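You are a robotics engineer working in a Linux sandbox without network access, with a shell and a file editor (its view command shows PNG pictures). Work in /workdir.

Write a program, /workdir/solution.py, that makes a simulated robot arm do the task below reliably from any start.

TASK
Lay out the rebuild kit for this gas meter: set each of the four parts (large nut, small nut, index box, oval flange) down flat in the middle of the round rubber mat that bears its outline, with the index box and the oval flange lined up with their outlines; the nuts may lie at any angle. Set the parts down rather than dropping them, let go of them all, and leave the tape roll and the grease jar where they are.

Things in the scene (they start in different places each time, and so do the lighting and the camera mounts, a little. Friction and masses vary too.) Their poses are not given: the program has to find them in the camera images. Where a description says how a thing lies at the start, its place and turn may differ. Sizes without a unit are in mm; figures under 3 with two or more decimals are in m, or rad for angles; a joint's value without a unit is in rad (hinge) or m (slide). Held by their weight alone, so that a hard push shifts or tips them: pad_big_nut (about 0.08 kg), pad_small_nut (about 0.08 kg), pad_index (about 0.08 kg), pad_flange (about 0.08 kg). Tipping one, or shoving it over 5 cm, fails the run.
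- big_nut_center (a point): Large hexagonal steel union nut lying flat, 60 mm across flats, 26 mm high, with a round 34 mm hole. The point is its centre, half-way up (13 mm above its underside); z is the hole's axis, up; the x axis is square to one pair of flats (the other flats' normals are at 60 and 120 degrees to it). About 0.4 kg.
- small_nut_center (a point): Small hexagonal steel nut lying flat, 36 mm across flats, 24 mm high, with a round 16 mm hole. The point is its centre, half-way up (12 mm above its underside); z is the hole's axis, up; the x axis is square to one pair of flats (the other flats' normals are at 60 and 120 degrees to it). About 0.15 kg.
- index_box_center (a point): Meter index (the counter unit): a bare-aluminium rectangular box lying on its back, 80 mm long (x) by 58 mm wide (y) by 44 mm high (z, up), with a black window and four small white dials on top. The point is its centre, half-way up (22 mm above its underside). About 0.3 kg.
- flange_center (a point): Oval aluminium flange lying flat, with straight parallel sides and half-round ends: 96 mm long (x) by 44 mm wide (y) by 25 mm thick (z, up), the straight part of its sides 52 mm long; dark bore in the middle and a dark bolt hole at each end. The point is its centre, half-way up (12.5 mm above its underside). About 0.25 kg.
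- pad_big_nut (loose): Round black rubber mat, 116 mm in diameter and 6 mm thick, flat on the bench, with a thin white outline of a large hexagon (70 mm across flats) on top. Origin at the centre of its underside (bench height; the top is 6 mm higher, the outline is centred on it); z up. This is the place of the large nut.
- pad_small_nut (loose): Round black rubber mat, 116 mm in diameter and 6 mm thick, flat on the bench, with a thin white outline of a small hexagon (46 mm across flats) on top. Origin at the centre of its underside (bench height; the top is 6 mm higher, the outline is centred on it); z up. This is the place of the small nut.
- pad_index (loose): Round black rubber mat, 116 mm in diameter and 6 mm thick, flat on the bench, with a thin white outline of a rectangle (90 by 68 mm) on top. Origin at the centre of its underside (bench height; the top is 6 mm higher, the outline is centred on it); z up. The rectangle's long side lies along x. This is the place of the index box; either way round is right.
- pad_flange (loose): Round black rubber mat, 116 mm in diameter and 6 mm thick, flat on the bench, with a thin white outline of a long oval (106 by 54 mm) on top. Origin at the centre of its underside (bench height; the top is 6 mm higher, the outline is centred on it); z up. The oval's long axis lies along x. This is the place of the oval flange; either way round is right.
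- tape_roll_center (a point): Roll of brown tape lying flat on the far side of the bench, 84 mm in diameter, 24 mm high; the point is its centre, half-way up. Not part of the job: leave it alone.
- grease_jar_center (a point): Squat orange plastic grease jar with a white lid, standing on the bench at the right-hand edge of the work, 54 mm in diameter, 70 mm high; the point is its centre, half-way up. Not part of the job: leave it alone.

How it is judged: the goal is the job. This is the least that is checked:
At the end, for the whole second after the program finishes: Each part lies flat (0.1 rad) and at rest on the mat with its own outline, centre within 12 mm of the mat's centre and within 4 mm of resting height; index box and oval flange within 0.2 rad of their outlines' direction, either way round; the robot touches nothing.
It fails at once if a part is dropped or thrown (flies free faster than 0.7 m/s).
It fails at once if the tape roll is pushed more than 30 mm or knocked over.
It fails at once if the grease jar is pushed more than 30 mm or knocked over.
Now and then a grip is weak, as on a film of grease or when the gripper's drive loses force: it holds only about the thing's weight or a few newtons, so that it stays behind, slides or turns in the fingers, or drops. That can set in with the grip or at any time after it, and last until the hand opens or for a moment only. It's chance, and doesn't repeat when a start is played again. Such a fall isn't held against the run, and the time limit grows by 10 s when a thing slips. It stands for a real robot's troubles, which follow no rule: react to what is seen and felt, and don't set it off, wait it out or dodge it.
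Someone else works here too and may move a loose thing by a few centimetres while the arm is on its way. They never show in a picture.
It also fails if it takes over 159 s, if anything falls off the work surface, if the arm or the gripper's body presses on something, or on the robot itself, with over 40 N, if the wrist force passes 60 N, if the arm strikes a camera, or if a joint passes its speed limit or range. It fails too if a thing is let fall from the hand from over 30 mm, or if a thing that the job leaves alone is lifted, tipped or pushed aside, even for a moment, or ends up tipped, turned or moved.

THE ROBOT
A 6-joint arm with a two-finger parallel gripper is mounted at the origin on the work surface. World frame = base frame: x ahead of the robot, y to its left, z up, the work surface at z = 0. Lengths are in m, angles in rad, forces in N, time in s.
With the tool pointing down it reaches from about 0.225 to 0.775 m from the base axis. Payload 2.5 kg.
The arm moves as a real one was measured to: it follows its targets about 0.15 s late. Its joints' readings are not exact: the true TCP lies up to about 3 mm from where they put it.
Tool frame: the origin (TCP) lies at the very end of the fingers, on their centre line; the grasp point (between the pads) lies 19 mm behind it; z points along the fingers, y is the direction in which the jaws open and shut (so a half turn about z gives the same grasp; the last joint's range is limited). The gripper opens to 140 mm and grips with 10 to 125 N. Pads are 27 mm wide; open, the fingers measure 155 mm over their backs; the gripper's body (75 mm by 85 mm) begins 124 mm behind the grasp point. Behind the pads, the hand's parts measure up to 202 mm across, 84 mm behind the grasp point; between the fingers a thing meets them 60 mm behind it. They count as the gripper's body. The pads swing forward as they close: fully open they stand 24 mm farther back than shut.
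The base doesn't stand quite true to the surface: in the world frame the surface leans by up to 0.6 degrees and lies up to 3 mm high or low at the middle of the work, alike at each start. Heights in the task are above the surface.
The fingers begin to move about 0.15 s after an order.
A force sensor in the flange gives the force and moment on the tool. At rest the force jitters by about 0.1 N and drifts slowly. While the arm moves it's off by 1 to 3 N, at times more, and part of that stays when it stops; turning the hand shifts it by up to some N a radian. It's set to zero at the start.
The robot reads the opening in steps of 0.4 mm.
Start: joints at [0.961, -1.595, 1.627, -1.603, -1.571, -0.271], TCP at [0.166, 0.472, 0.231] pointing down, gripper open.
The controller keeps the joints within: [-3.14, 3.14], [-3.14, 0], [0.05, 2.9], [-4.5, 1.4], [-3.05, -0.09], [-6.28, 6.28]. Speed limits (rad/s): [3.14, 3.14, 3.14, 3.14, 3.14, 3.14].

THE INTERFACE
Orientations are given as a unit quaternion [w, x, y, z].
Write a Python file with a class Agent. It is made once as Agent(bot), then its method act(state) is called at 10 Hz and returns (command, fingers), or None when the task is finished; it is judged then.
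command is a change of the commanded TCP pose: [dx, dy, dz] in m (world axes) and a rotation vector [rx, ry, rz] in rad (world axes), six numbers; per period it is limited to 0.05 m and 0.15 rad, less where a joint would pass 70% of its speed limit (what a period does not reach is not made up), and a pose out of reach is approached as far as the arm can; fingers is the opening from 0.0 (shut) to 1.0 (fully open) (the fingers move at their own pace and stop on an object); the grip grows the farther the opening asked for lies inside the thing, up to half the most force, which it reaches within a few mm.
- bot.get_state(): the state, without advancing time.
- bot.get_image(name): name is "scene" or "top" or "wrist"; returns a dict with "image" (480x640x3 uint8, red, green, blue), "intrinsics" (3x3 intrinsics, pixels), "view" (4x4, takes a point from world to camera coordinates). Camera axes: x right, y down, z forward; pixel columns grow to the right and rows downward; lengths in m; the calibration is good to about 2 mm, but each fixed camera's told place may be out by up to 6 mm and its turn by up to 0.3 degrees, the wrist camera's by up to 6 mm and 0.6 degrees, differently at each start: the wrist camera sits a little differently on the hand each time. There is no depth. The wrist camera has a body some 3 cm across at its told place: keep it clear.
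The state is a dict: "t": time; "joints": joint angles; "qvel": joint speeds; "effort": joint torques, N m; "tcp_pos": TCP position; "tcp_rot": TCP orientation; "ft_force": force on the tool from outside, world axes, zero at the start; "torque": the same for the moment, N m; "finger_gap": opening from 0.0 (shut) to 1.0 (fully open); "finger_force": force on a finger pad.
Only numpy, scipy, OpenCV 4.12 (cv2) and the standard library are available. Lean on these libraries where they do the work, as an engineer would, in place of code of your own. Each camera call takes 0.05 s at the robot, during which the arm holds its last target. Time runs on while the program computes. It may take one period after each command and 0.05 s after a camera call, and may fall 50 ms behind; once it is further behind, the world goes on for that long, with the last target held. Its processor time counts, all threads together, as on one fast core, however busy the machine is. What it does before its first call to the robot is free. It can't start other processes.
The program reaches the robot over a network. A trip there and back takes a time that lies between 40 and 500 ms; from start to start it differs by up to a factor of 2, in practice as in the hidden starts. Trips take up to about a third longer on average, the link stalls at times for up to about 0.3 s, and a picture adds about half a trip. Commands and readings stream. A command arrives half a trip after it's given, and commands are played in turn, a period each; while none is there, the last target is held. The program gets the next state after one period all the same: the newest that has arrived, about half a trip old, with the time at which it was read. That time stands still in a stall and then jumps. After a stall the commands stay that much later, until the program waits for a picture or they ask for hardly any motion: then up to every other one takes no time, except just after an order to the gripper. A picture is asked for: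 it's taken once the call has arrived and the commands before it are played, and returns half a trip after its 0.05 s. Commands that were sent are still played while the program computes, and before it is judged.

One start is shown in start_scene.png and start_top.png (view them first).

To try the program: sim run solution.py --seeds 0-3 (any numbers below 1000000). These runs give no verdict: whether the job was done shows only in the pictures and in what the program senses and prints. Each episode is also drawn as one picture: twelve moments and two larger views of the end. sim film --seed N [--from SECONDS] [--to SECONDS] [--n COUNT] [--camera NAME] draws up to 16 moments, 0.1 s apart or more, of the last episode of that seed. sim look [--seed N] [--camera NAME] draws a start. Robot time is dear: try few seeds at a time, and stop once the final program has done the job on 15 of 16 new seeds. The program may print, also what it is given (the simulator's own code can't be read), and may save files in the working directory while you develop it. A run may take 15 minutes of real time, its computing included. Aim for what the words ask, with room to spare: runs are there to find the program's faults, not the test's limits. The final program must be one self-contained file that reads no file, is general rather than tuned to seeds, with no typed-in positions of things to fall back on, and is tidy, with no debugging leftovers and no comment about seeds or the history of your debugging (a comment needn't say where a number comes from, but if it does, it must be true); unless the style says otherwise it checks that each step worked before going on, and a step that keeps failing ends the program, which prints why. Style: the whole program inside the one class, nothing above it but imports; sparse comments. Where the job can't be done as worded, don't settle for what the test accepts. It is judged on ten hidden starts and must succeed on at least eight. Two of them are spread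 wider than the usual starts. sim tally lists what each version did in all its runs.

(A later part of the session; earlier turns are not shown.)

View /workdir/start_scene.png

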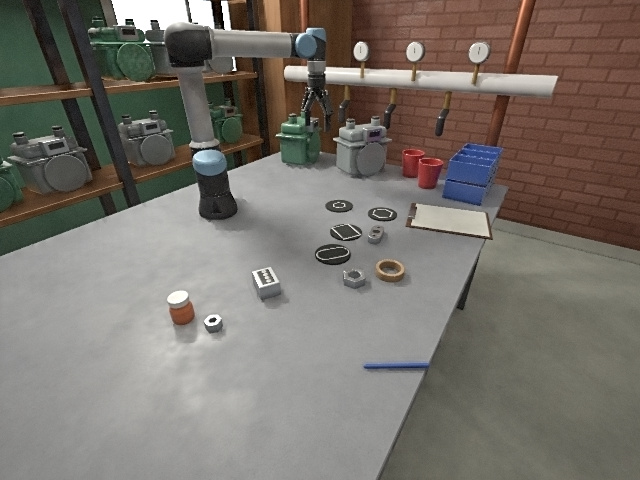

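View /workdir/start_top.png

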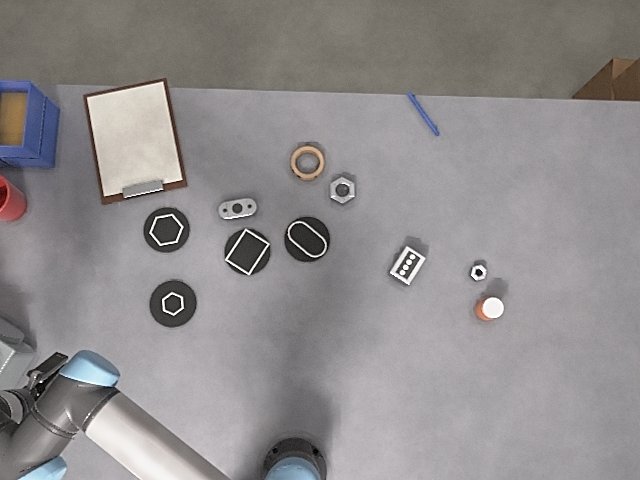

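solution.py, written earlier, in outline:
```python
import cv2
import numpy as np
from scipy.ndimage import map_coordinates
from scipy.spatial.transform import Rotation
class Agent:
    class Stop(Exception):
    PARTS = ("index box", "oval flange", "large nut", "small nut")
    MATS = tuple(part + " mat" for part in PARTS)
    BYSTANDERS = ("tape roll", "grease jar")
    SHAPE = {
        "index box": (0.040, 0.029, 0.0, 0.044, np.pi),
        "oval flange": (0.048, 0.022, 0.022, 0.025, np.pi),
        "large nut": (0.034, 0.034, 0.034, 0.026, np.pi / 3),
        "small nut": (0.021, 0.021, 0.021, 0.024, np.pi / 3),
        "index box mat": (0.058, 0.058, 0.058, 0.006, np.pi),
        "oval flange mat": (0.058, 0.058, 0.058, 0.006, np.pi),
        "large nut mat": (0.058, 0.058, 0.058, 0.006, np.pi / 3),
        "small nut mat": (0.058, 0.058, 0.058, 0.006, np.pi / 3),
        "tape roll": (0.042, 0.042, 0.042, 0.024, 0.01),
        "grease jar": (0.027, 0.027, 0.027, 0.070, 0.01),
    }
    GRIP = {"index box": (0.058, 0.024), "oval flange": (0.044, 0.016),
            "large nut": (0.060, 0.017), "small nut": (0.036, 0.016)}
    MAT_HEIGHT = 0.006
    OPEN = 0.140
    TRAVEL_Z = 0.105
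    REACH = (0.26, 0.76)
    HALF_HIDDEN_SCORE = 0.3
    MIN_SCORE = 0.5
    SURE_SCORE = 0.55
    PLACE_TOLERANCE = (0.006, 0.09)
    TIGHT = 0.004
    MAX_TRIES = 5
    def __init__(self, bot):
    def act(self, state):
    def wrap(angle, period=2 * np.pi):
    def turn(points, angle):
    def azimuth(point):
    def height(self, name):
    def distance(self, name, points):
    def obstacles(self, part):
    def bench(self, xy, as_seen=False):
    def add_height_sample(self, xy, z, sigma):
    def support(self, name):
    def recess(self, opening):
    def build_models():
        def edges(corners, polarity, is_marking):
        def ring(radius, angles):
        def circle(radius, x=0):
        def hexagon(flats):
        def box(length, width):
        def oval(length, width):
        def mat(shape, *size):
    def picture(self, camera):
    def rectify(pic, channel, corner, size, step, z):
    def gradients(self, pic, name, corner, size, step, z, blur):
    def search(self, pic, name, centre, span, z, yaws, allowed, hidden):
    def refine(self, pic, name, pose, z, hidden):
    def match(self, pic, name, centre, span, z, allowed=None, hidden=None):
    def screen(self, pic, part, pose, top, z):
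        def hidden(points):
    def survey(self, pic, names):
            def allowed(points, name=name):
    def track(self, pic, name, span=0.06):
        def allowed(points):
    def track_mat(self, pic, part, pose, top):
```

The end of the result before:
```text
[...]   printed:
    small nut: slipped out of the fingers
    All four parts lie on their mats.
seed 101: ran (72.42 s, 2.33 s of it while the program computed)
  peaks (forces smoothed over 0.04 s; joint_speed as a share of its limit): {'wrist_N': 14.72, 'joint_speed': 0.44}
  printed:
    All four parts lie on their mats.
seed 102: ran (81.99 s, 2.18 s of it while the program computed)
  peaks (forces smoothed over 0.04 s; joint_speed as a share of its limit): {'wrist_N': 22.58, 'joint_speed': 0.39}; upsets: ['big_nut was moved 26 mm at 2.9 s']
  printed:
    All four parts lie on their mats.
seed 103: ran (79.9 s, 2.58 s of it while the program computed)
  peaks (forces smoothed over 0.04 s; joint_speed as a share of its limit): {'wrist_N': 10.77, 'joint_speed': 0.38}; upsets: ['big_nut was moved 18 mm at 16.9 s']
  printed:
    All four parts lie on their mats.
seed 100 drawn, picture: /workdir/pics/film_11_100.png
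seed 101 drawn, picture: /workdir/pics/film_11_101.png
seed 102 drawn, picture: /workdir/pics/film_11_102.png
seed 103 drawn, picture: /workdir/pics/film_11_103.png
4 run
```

```bash
cd /workdir; sim run solution.py --seeds 104-107; cat > ends.py <<'E'
import cv2,numpy as np,sys,glob
I=[]
for s in sys.argv[1:]:
    f=sorted(glob.glob(f'pics/film_*_{s}.png'),key=lambda x:int(x.split('_')[1]))[-1]
    im=cv2.resize(cv2.imread(f)[675+90:675+380,660:1160],None,fx=1.9,fy=1.9,interpolation=cv2.INTER_CUBIC); cv2.putText(im,s,(800,40),0,1,(0,255,255),2); I.append(im)
cv2.imwrite('m.png',np.vstack([np.hstack(I[k:k+2]) for k in range(0,len(I),2)]))
E
python3 ends.py $(seq 100 107)
```

View /workdir/m.png

```text
seed 104: ran (79.37 s, 2.27 s of it while the program computed)
  peaks (forces smoothed over 0.04 s; joint_speed as a share of its limit): {'wrist_N': 10.13, 'joint_speed': 0.46}
  printed:
    All four parts lie on their mats.
seed 105: ran (90.68 s, 3.42 s of it while the program computed)
  peaks (forces smoothed over 0.04 s; joint_speed as a share of its limit): {'wrist_N': 15.01, 'joint_speed': 0.42}; upsets: ['big_nut was moved 29 mm at 54.2 s']
  printed:
    index box: slipped out of the fingers
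    All four parts lie on their mats.
seed 106: ran (81.68 s, 2.75 s of it while the program computed)
  peaks (forces smoothed over 0.04 s; joint_speed as a share of its limit): {'wrist_N': 15.68, 'joint_speed': 0.43}
  printed:
    All four parts lie on their mats.
seed 107: ran (75.48 s, 2.08 s of it while the program computed)
  peaks (forces smoothed over 0.04 s; joint_speed as a share of its limit): {'wrist_N': 14.59, 'joint_speed': 0.41}
  printed:
    All four parts lie on their mats.
seed 104 drawn, picture: /workdir/pics/film_15_104.png
seed 105 drawn, picture: /workdir/pics/film_15_105.png
seed 106 drawn, picture: /workdir/pics/film_15_106.png
seed 107 drawn, picture: /workdir/pics/film_15_107.png
4 run
```

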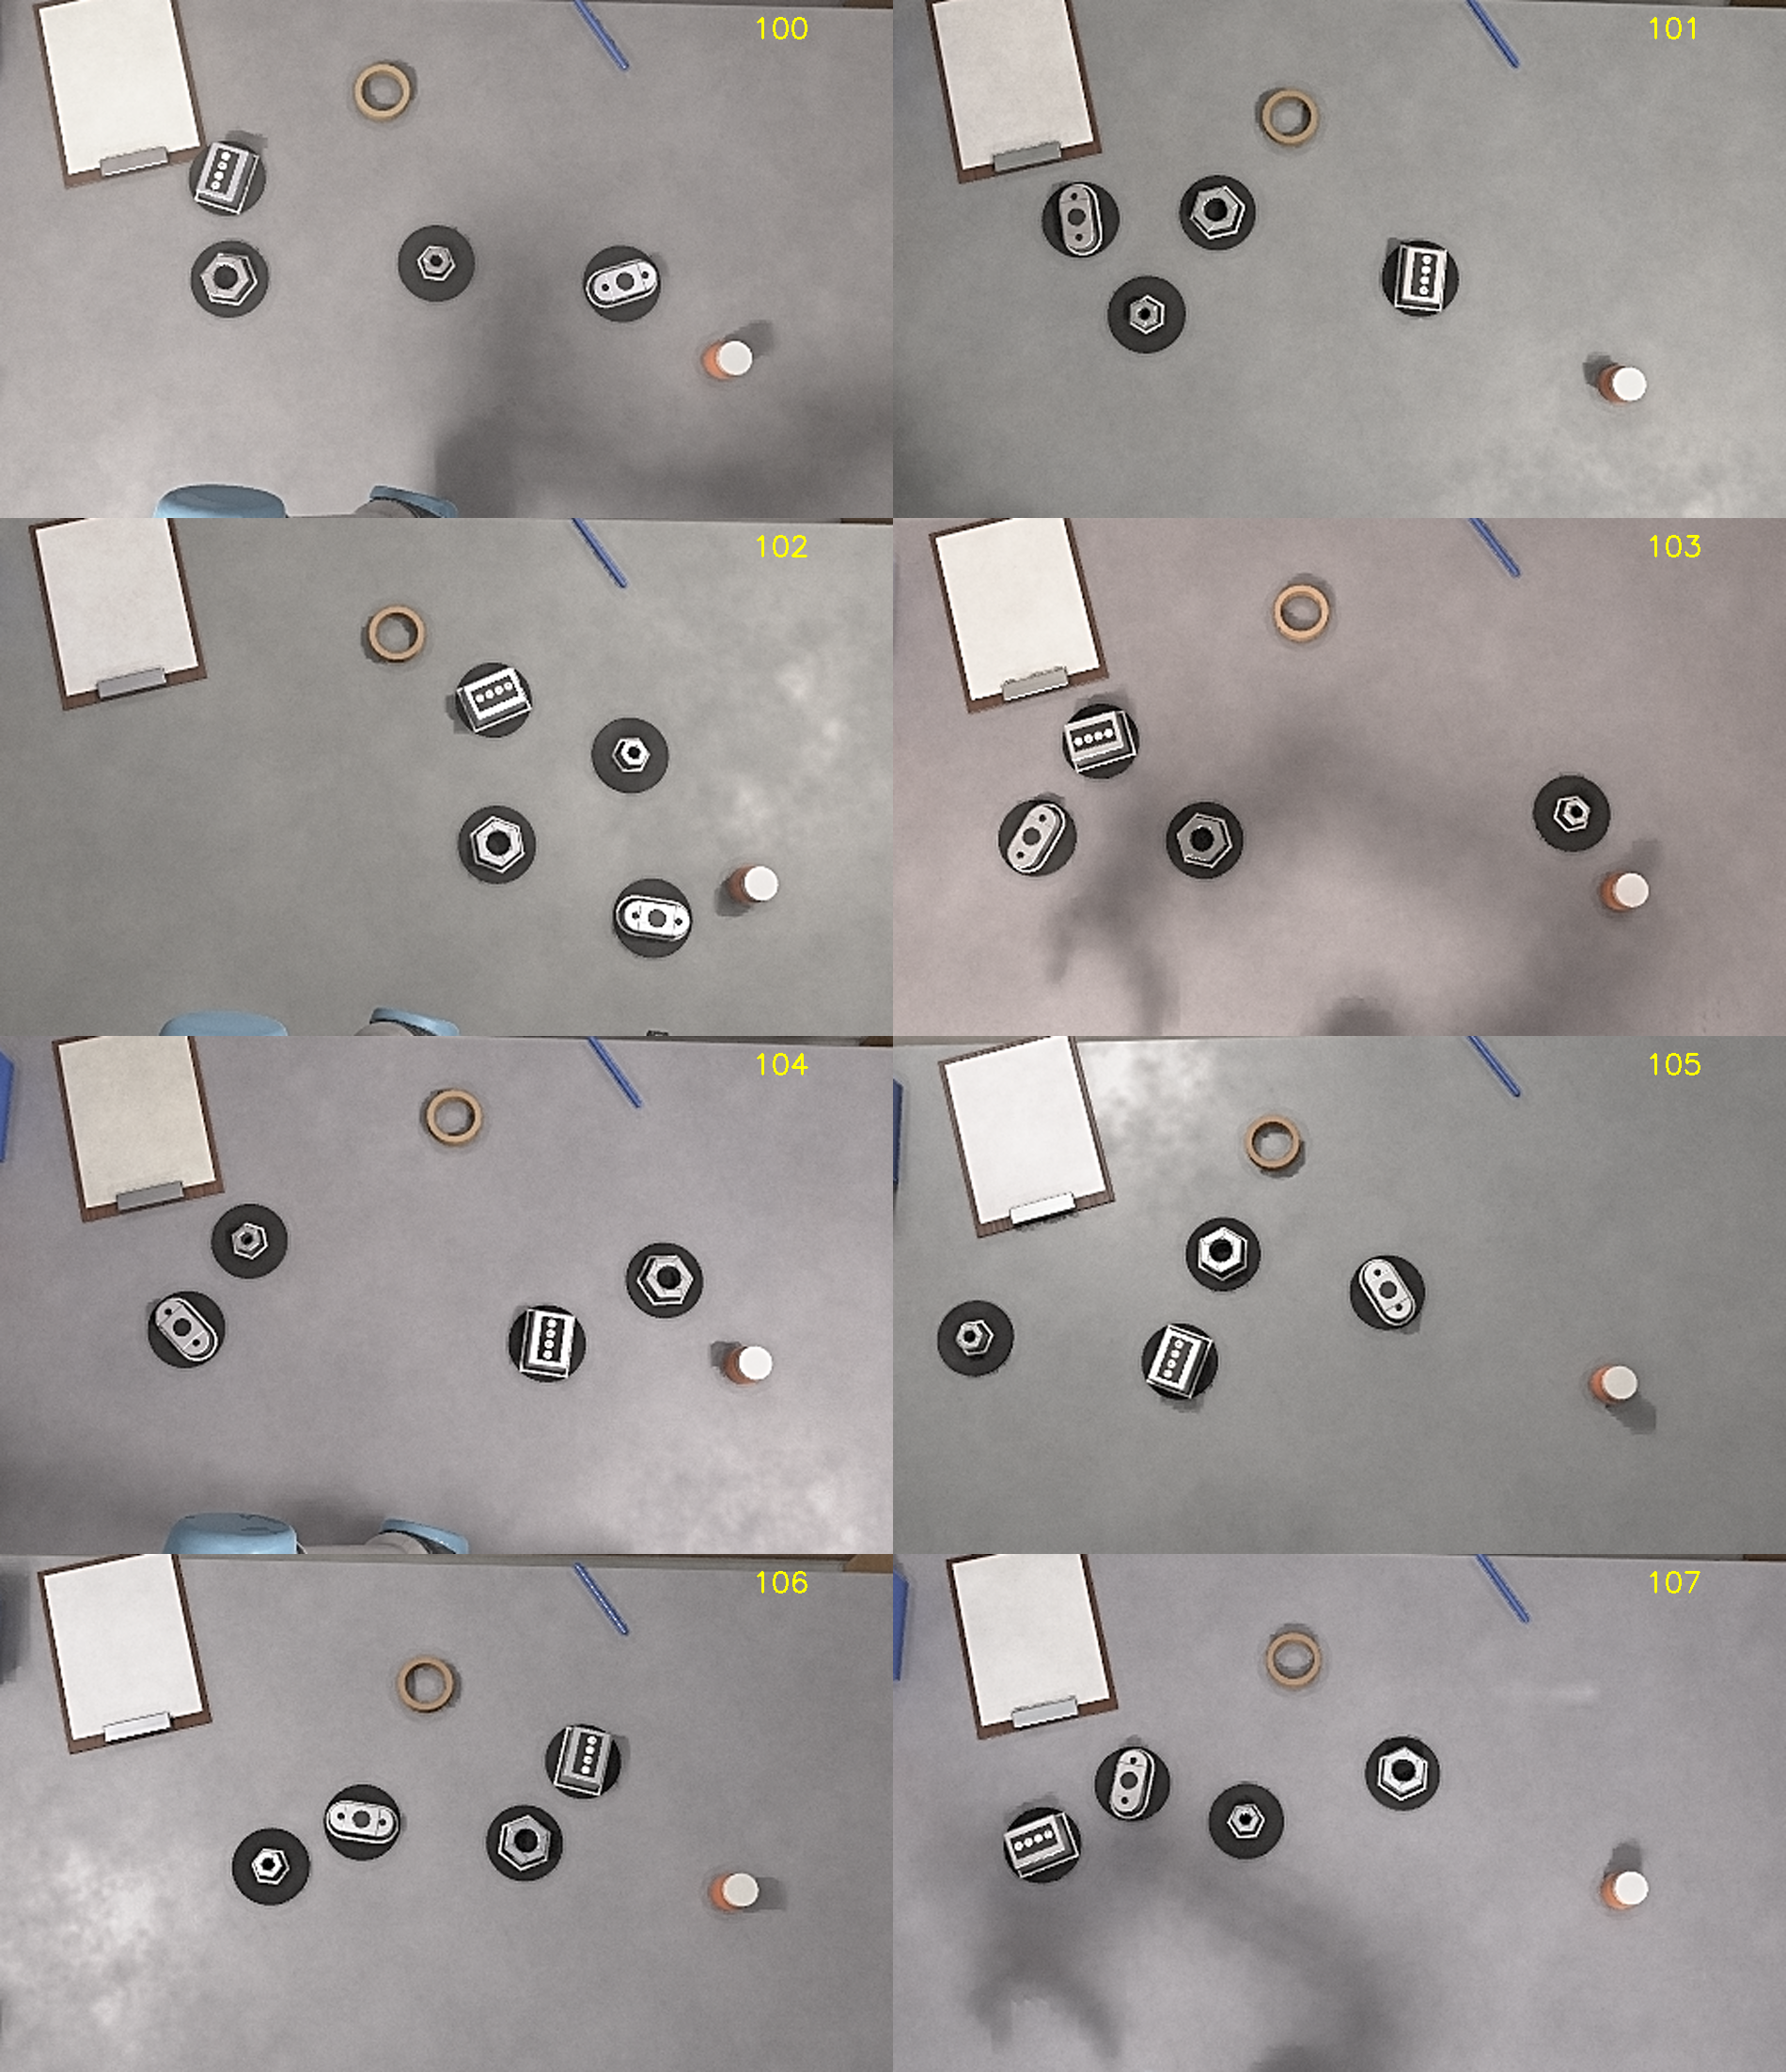

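```bash
cd /workdir; sim run solution.py --seeds 108-111; sim run solution.py --seeds 112-115; python3 ends.py $(seq 108 115)
```

View /workdir/m.png

```text
seed 108: ran (77.03 s, 2.36 s of it while the program computed)
  peaks (forces smoothed over 0.04 s; joint_speed as a share of its limit): {'wrist_N': 21.03, 'joint_speed': 0.43}; upsets: ['big_nut was moved 27 mm at 23.7 s']
  printed:
    All four parts lie on their mats.
seed 109: ran (80.59 s, 1.85 s of it while the program computed)
  peaks (forces smoothed over 0.04 s; joint_speed as a share of its limit): {'wrist_N': 23.78, 'joint_speed': 0.4}
  printed:
    oval flange: slipped out of the fingers
    All four parts lie on their mats.
seed 110: ran (78.03 s, 1.52 s of it while the program computed)
  peaks (forces smoothed over 0.04 s; joint_speed as a share of its limit): {'wrist_N': 19.71, 'joint_speed': 0.38}
  printed:
    All four parts lie on their mats.
seed 111: ran (80.83 s, 2.67 s of it while the program computed)
  peaks (forces smoothed over 0.04 s; joint_speed as a share of its limit): {'wrist_N': 17.34, 'joint_speed': 0.38}
  printed:
    All four parts lie on their mats.
seed 108 drawn, picture: /workdir/pics/film_19_108.png
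seed 109 drawn, picture: /workdir/pics/film_19_109.png
seed 110 drawn, picture: /workdir/pics/film_19_110.png
seed 111 drawn, picture: /workdir/pics/film_19_111.png
4 run
seed 112: ran (75.5 s, 2.48 s of it while the program computed)
  peaks (forces smoothed over 0.04 s; joint_speed as a share of its limit): {'wrist_N': 15.92, 'joint_speed': 0.38}
  printed:
    All four parts lie on their mats.
seed 113: ran (73.72 s, 2.92 s of it while the program computed)
  peaks (forces smoothed over 0.04 s; joint_speed as a share of its limit): {'wrist_N': 18.95, 'joint_speed': 0.38}
  printed:
    All four parts lie on their mats.
seed 114: ran (74.55 s, 2.05 s of it while the program computed)
  peaks (forces smoothed over 0.04 s; joint_speed as a share of its limit): {'wrist_N': 15.87, 'joint_speed': 0.42}
  printed:
    All four parts lie on their mats.
seed 115: ran (85.98 s, 1.93 s of it while the program computed)
  peaks (forces smoothed over 0.04 s; joint_speed as a share of its limit): {'wrist_N': 19.09, 'joint_speed': 0.46}
  printed:
    All four parts lie on their mats.
seed 112 drawn, picture: /workdir/pics/film_23_112.png
seed 113 drawn, picture: /workdir/pics/film_23_113.png
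seed 114 drawn, picture: /workdir/pics/film_23_114.png
seed 115 drawn, picture: /workdir/pics/film_23_115.png
4 run
```

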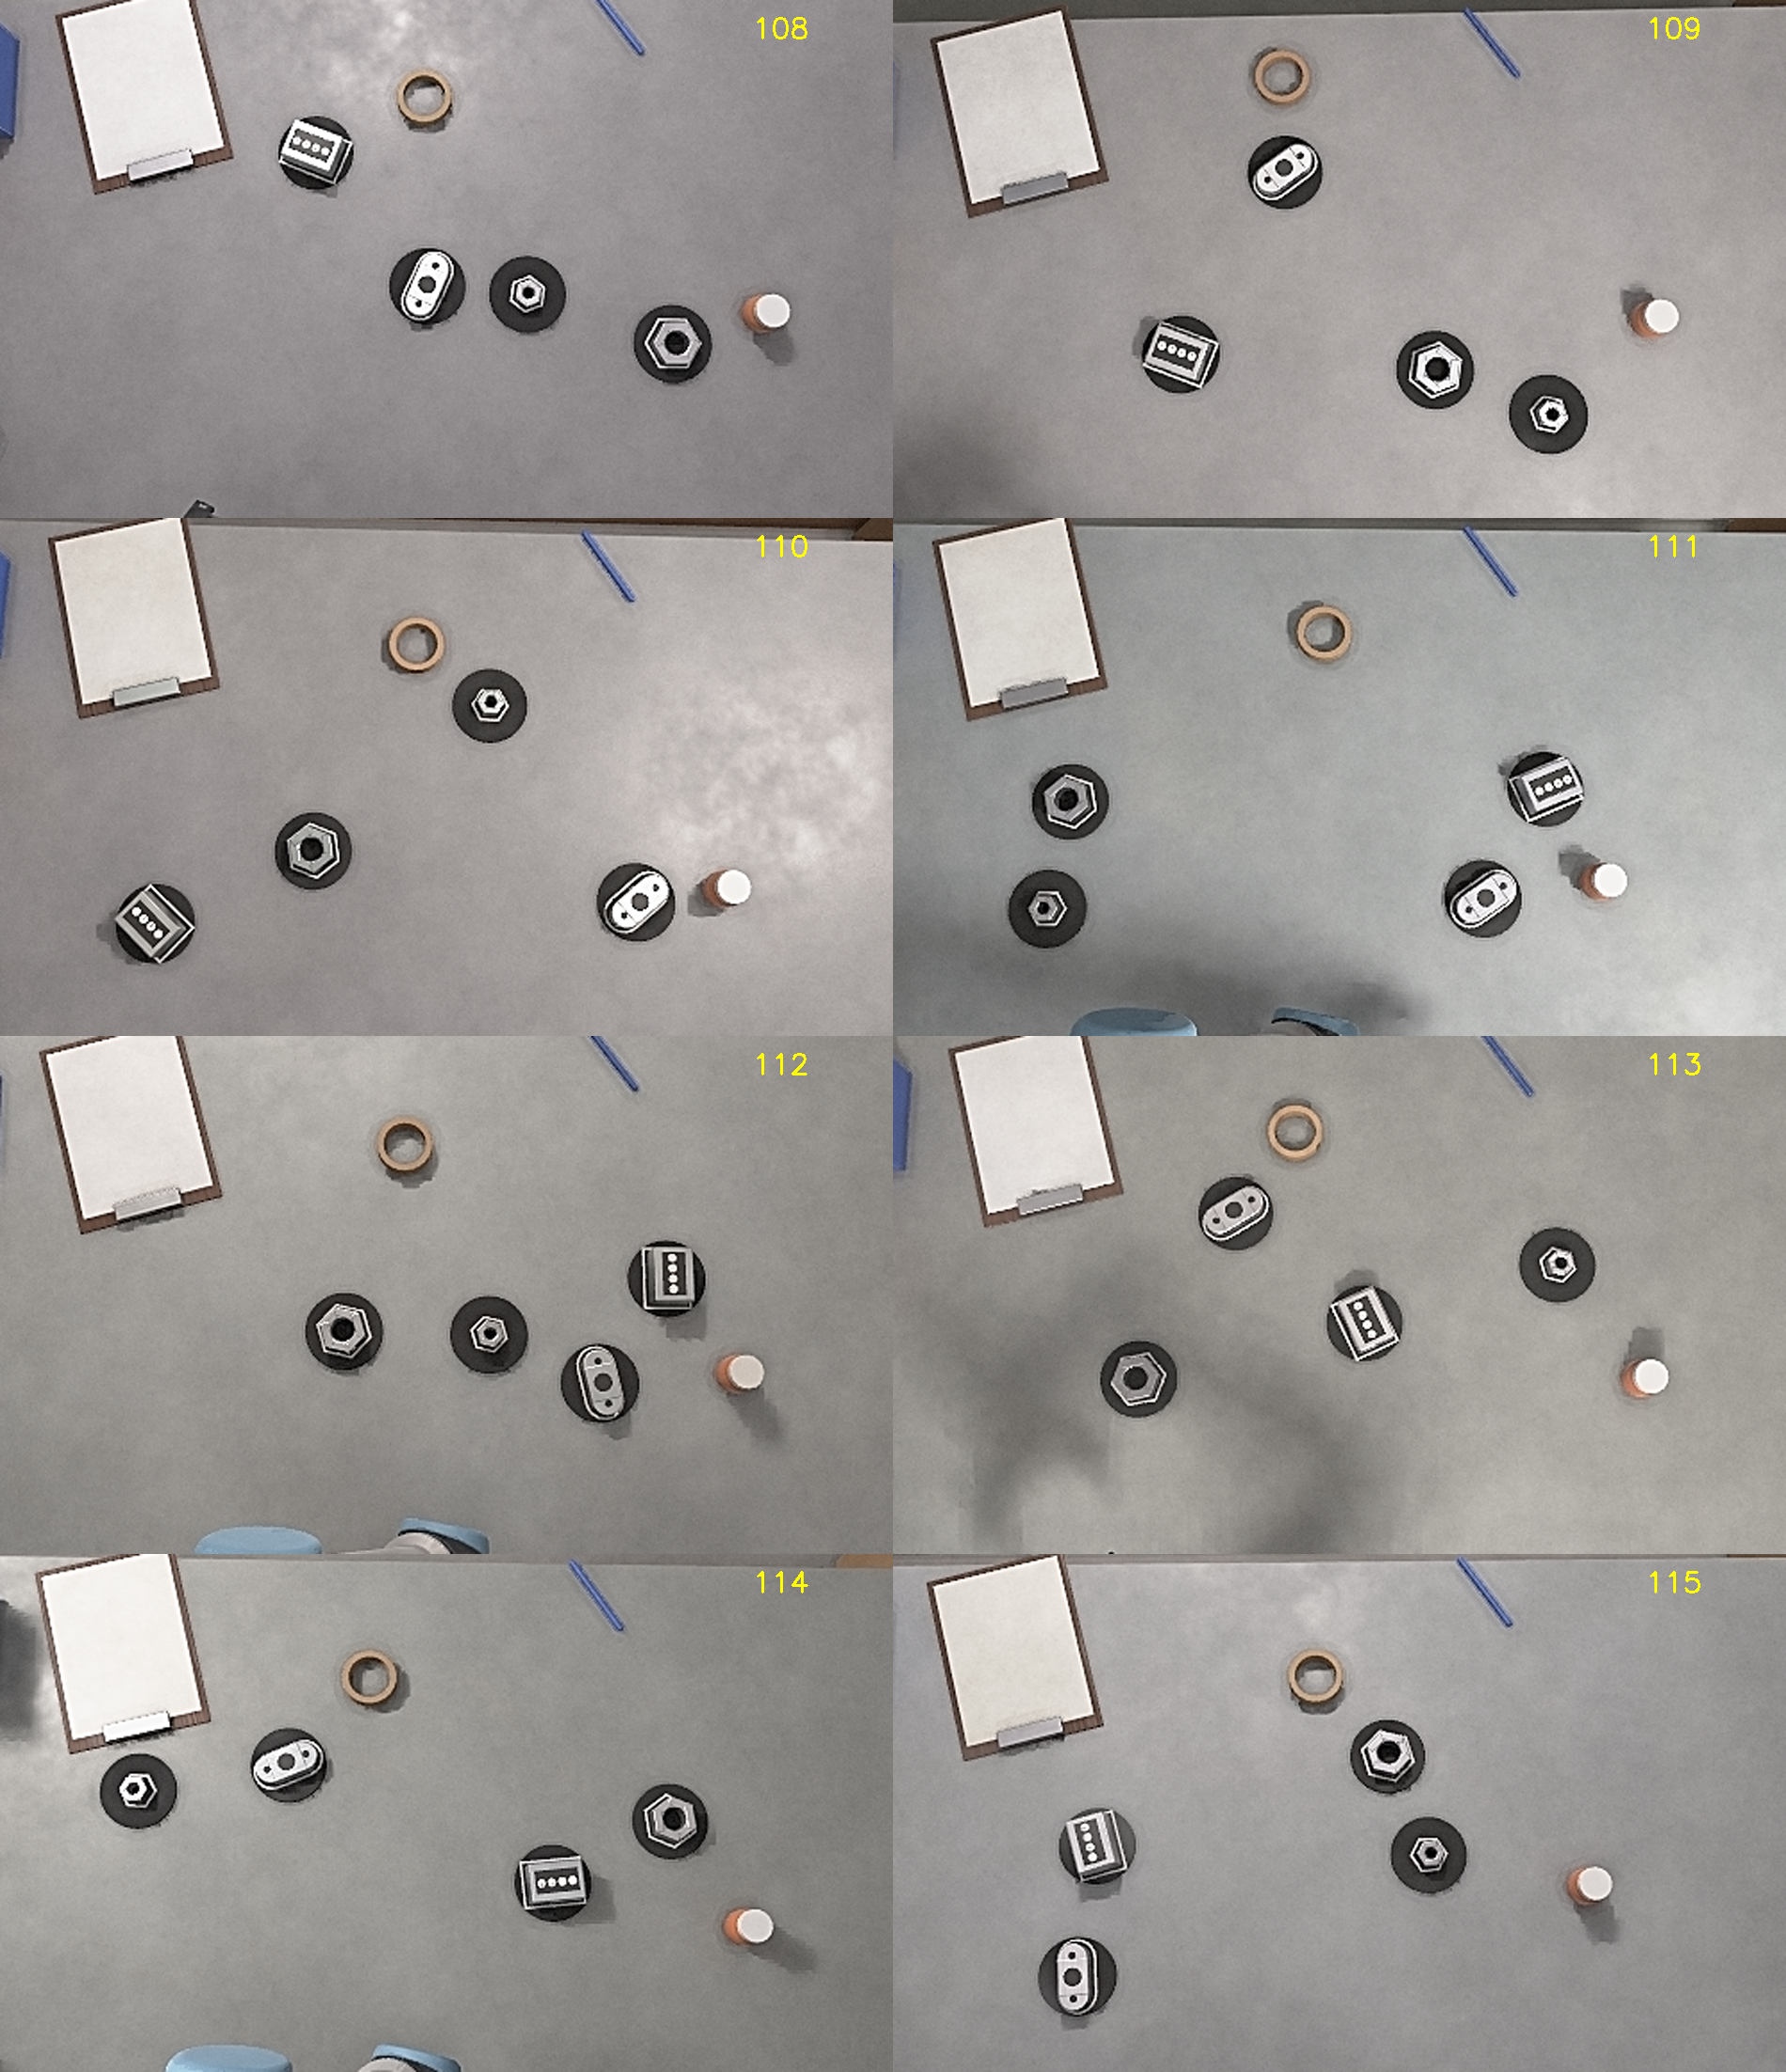

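```bash
cd /workdir; cat > still.py <<'E'
import cv2,numpy as np,pickle,glob,subprocess
from solution import Agent
L,P=pickle.load(open('d/probe.pk','rb'))
class B:
    def get_image(s,n): return s.r
def find(im):
    b=B(); a=Agent(b); b.r=dict(P[0][1],image=im[...,::-1]); a.survey(a.picture('top'),a.MATS+a.BYSTANDERS); return a.poses
for s in range(100,116):
    f=subprocess.run(f'sim look --seed {s} --camera top',shell=True,capture_output=True,text=True).stdout.split()[-1]
    p=find(cv2.imread(f)); q=find(cv2.resize(cv2.imread(glob.glob(f'pics/film_*_{s}.png')[0])[675:,600:],(640,480),interpolation=cv2.INTER_CUBIC))
    print(s,[round(1e3*float(np.hypot(*(p[n]-q[n])[:2])),1) if n in p and n in q else None for n in Agent.BYSTANDERS+Agent.MATS])
E
python3 still.py; sim tally; grep -n "seed\|print(" solution.py
```

```text
100 [8.4, 9.2, 12.7, 8.2, 13.6, 10.0]
101 [8.5, 9.8, 8.7, 13.9, 11.2, 13.6]
102 [8.3, 9.3, 7.5, 10.4, 10.2, 7.2]
103 [7.7, 9.8, 13.3, 15.4, 12.3, 8.2]
104 [6.7, 8.6, 9.2, 14.5, 7.3, 12.5]
105 [8.6, 9.0, 13.1, 9.0, 10.8, 16.6]
106 [7.8, 8.8, 7.2, 11.1, 9.2, 13.2]
107 [8.2, 8.6, 14.9, 13.0, 7.8, 11.4]
108 [7.7, 8.3, 10.4, 10.4, 9.3, 9.3]
109 [8.2, 8.5, 13.5, 9.2, 10.6, 10.8]
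110 [8.4, 9.4, 16.1, 10.2, 12.8, 7.8]
111 [7.7, 9.2, 8.0, 10.3, 14.7, 16.1]
112 [8.3, 8.7, 6.9, 9.9, 11.7, 9.8]
113 [8.0, 8.9, 9.5, 10.3, 13.9, 6.8]
114 [8.9, 9.6, 9.6, 11.6, 7.7, 14.9]
115 [7.9, 8.5, 14.0, 16.0, 7.9, 9.2]
version 1, probe.py: 1 runs, on seeds 1; peak wrist force 1 N, highest fall 0 mm, largest shift of a thing to be left alone 0 mm
version 2, probe2.py: 1 runs, on seeds 1; peak wrist force 60 N, highest fall 0 mm, largest shift of a thing to be left alone 0 mm
version 3, dbg.py: 1 runs, on seeds 1; peak wrist force 16 N, highest fall 0 mm, largest shift of a thing to be left alone 0 mm
version 4, dbg.py: 3 runs, on seeds 1-3; peak wrist force 23 N, highest fall 0 mm, largest shift of a thing to be left alone 0 mm
version 5, dbg.py: 1 runs, on seeds 5; peak wrist force 10 N, highest fall 0 mm, largest shift of a thing to be left alone 0 mm
version 6, solution.py as it stands: 16 runs, on seeds 100-115; peak wrist force 24 N, highest fall 0 mm, largest shift of a thing to be left alone 0 mm
63:            print(f"Stopped: {reason}")
530:                print(f"{part}: {trouble}")
535:        print("All four parts lie on their mats.")
```

```bash
cd /workdir; python3 - <<'E'
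s=open('still.py').read()
s=s[:s.index("    print(s,")].replace("f=subprocess.run(f'sim look --seed {s} --camera top',shell=True,capture_output=True,text=True).stdout.split()[-1]","f=sorted(glob.glob('pics/look_*.png'),key=lambda x:int(x[10:-4]))[s-116]")
s+='''    N=Agent.BYSTANDERS+Agent.MATS; a=np.array([complex(*p[n][:2]) for n in N]); b=np.array([complex(*q[n][:2]) for n in N])
    A=np.c_[a,np.ones(6)]; c=np.linalg.lstsq(A,b,rcond=None)[0]; print(s,'scale %.3f'%abs(c[0]),(1e3*abs(A@c-b)).round(1))
'''
exec(s)
E
```

```text
100 scale 0.984 [0.1 0.3 0.1 0.3 0.2 0.3]
101 scale 0.984 [0.1 0.2 0.1 0.1 0.2 0.2]
102 scale 0.985 [0.3 0.3 0.2 0.1 0.1 0.3]
103 scale 0.985 [0.4 0.2 0.2 0.1 0.3 0.2]
104 scale 0.985 [0.1 0.3 0.  0.1 0.4 0.1]
105 scale 0.984 [0.1 0.3 0.  0.4 0.  0.2]
106 scale 0.985 [0.1 0.4 0.5 0.1 0.1 0.1]
107 scale 0.985 [0.1 0.2 0.4 0.3 0.1 0.3]
108 scale 0.985 [0.1 0.3 0.1 0.  0.2 0.1]
109 scale 0.984 [0.  0.2 0.1 0.1 0.1 0.1]
110 scale 0.985 [0.4 0.5 0.4 0.1 0.1 0.3]
111 scale 0.985 [0.1 0.6 0.6 0.  0.1 0.2]
112 scale 0.985 [0.1 0.2 0.1 0.3 0.2 0.1]
113 scale 0.985 [0.1 0.2 0.1 0.3 0.2 0.3]
114 scale 0.984 [0.3 0.3 0.2 0.2 0.3 0.2]
115 scale 0.985 [0.1 0.3 0.1 0.1 0.2 0.2]
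```

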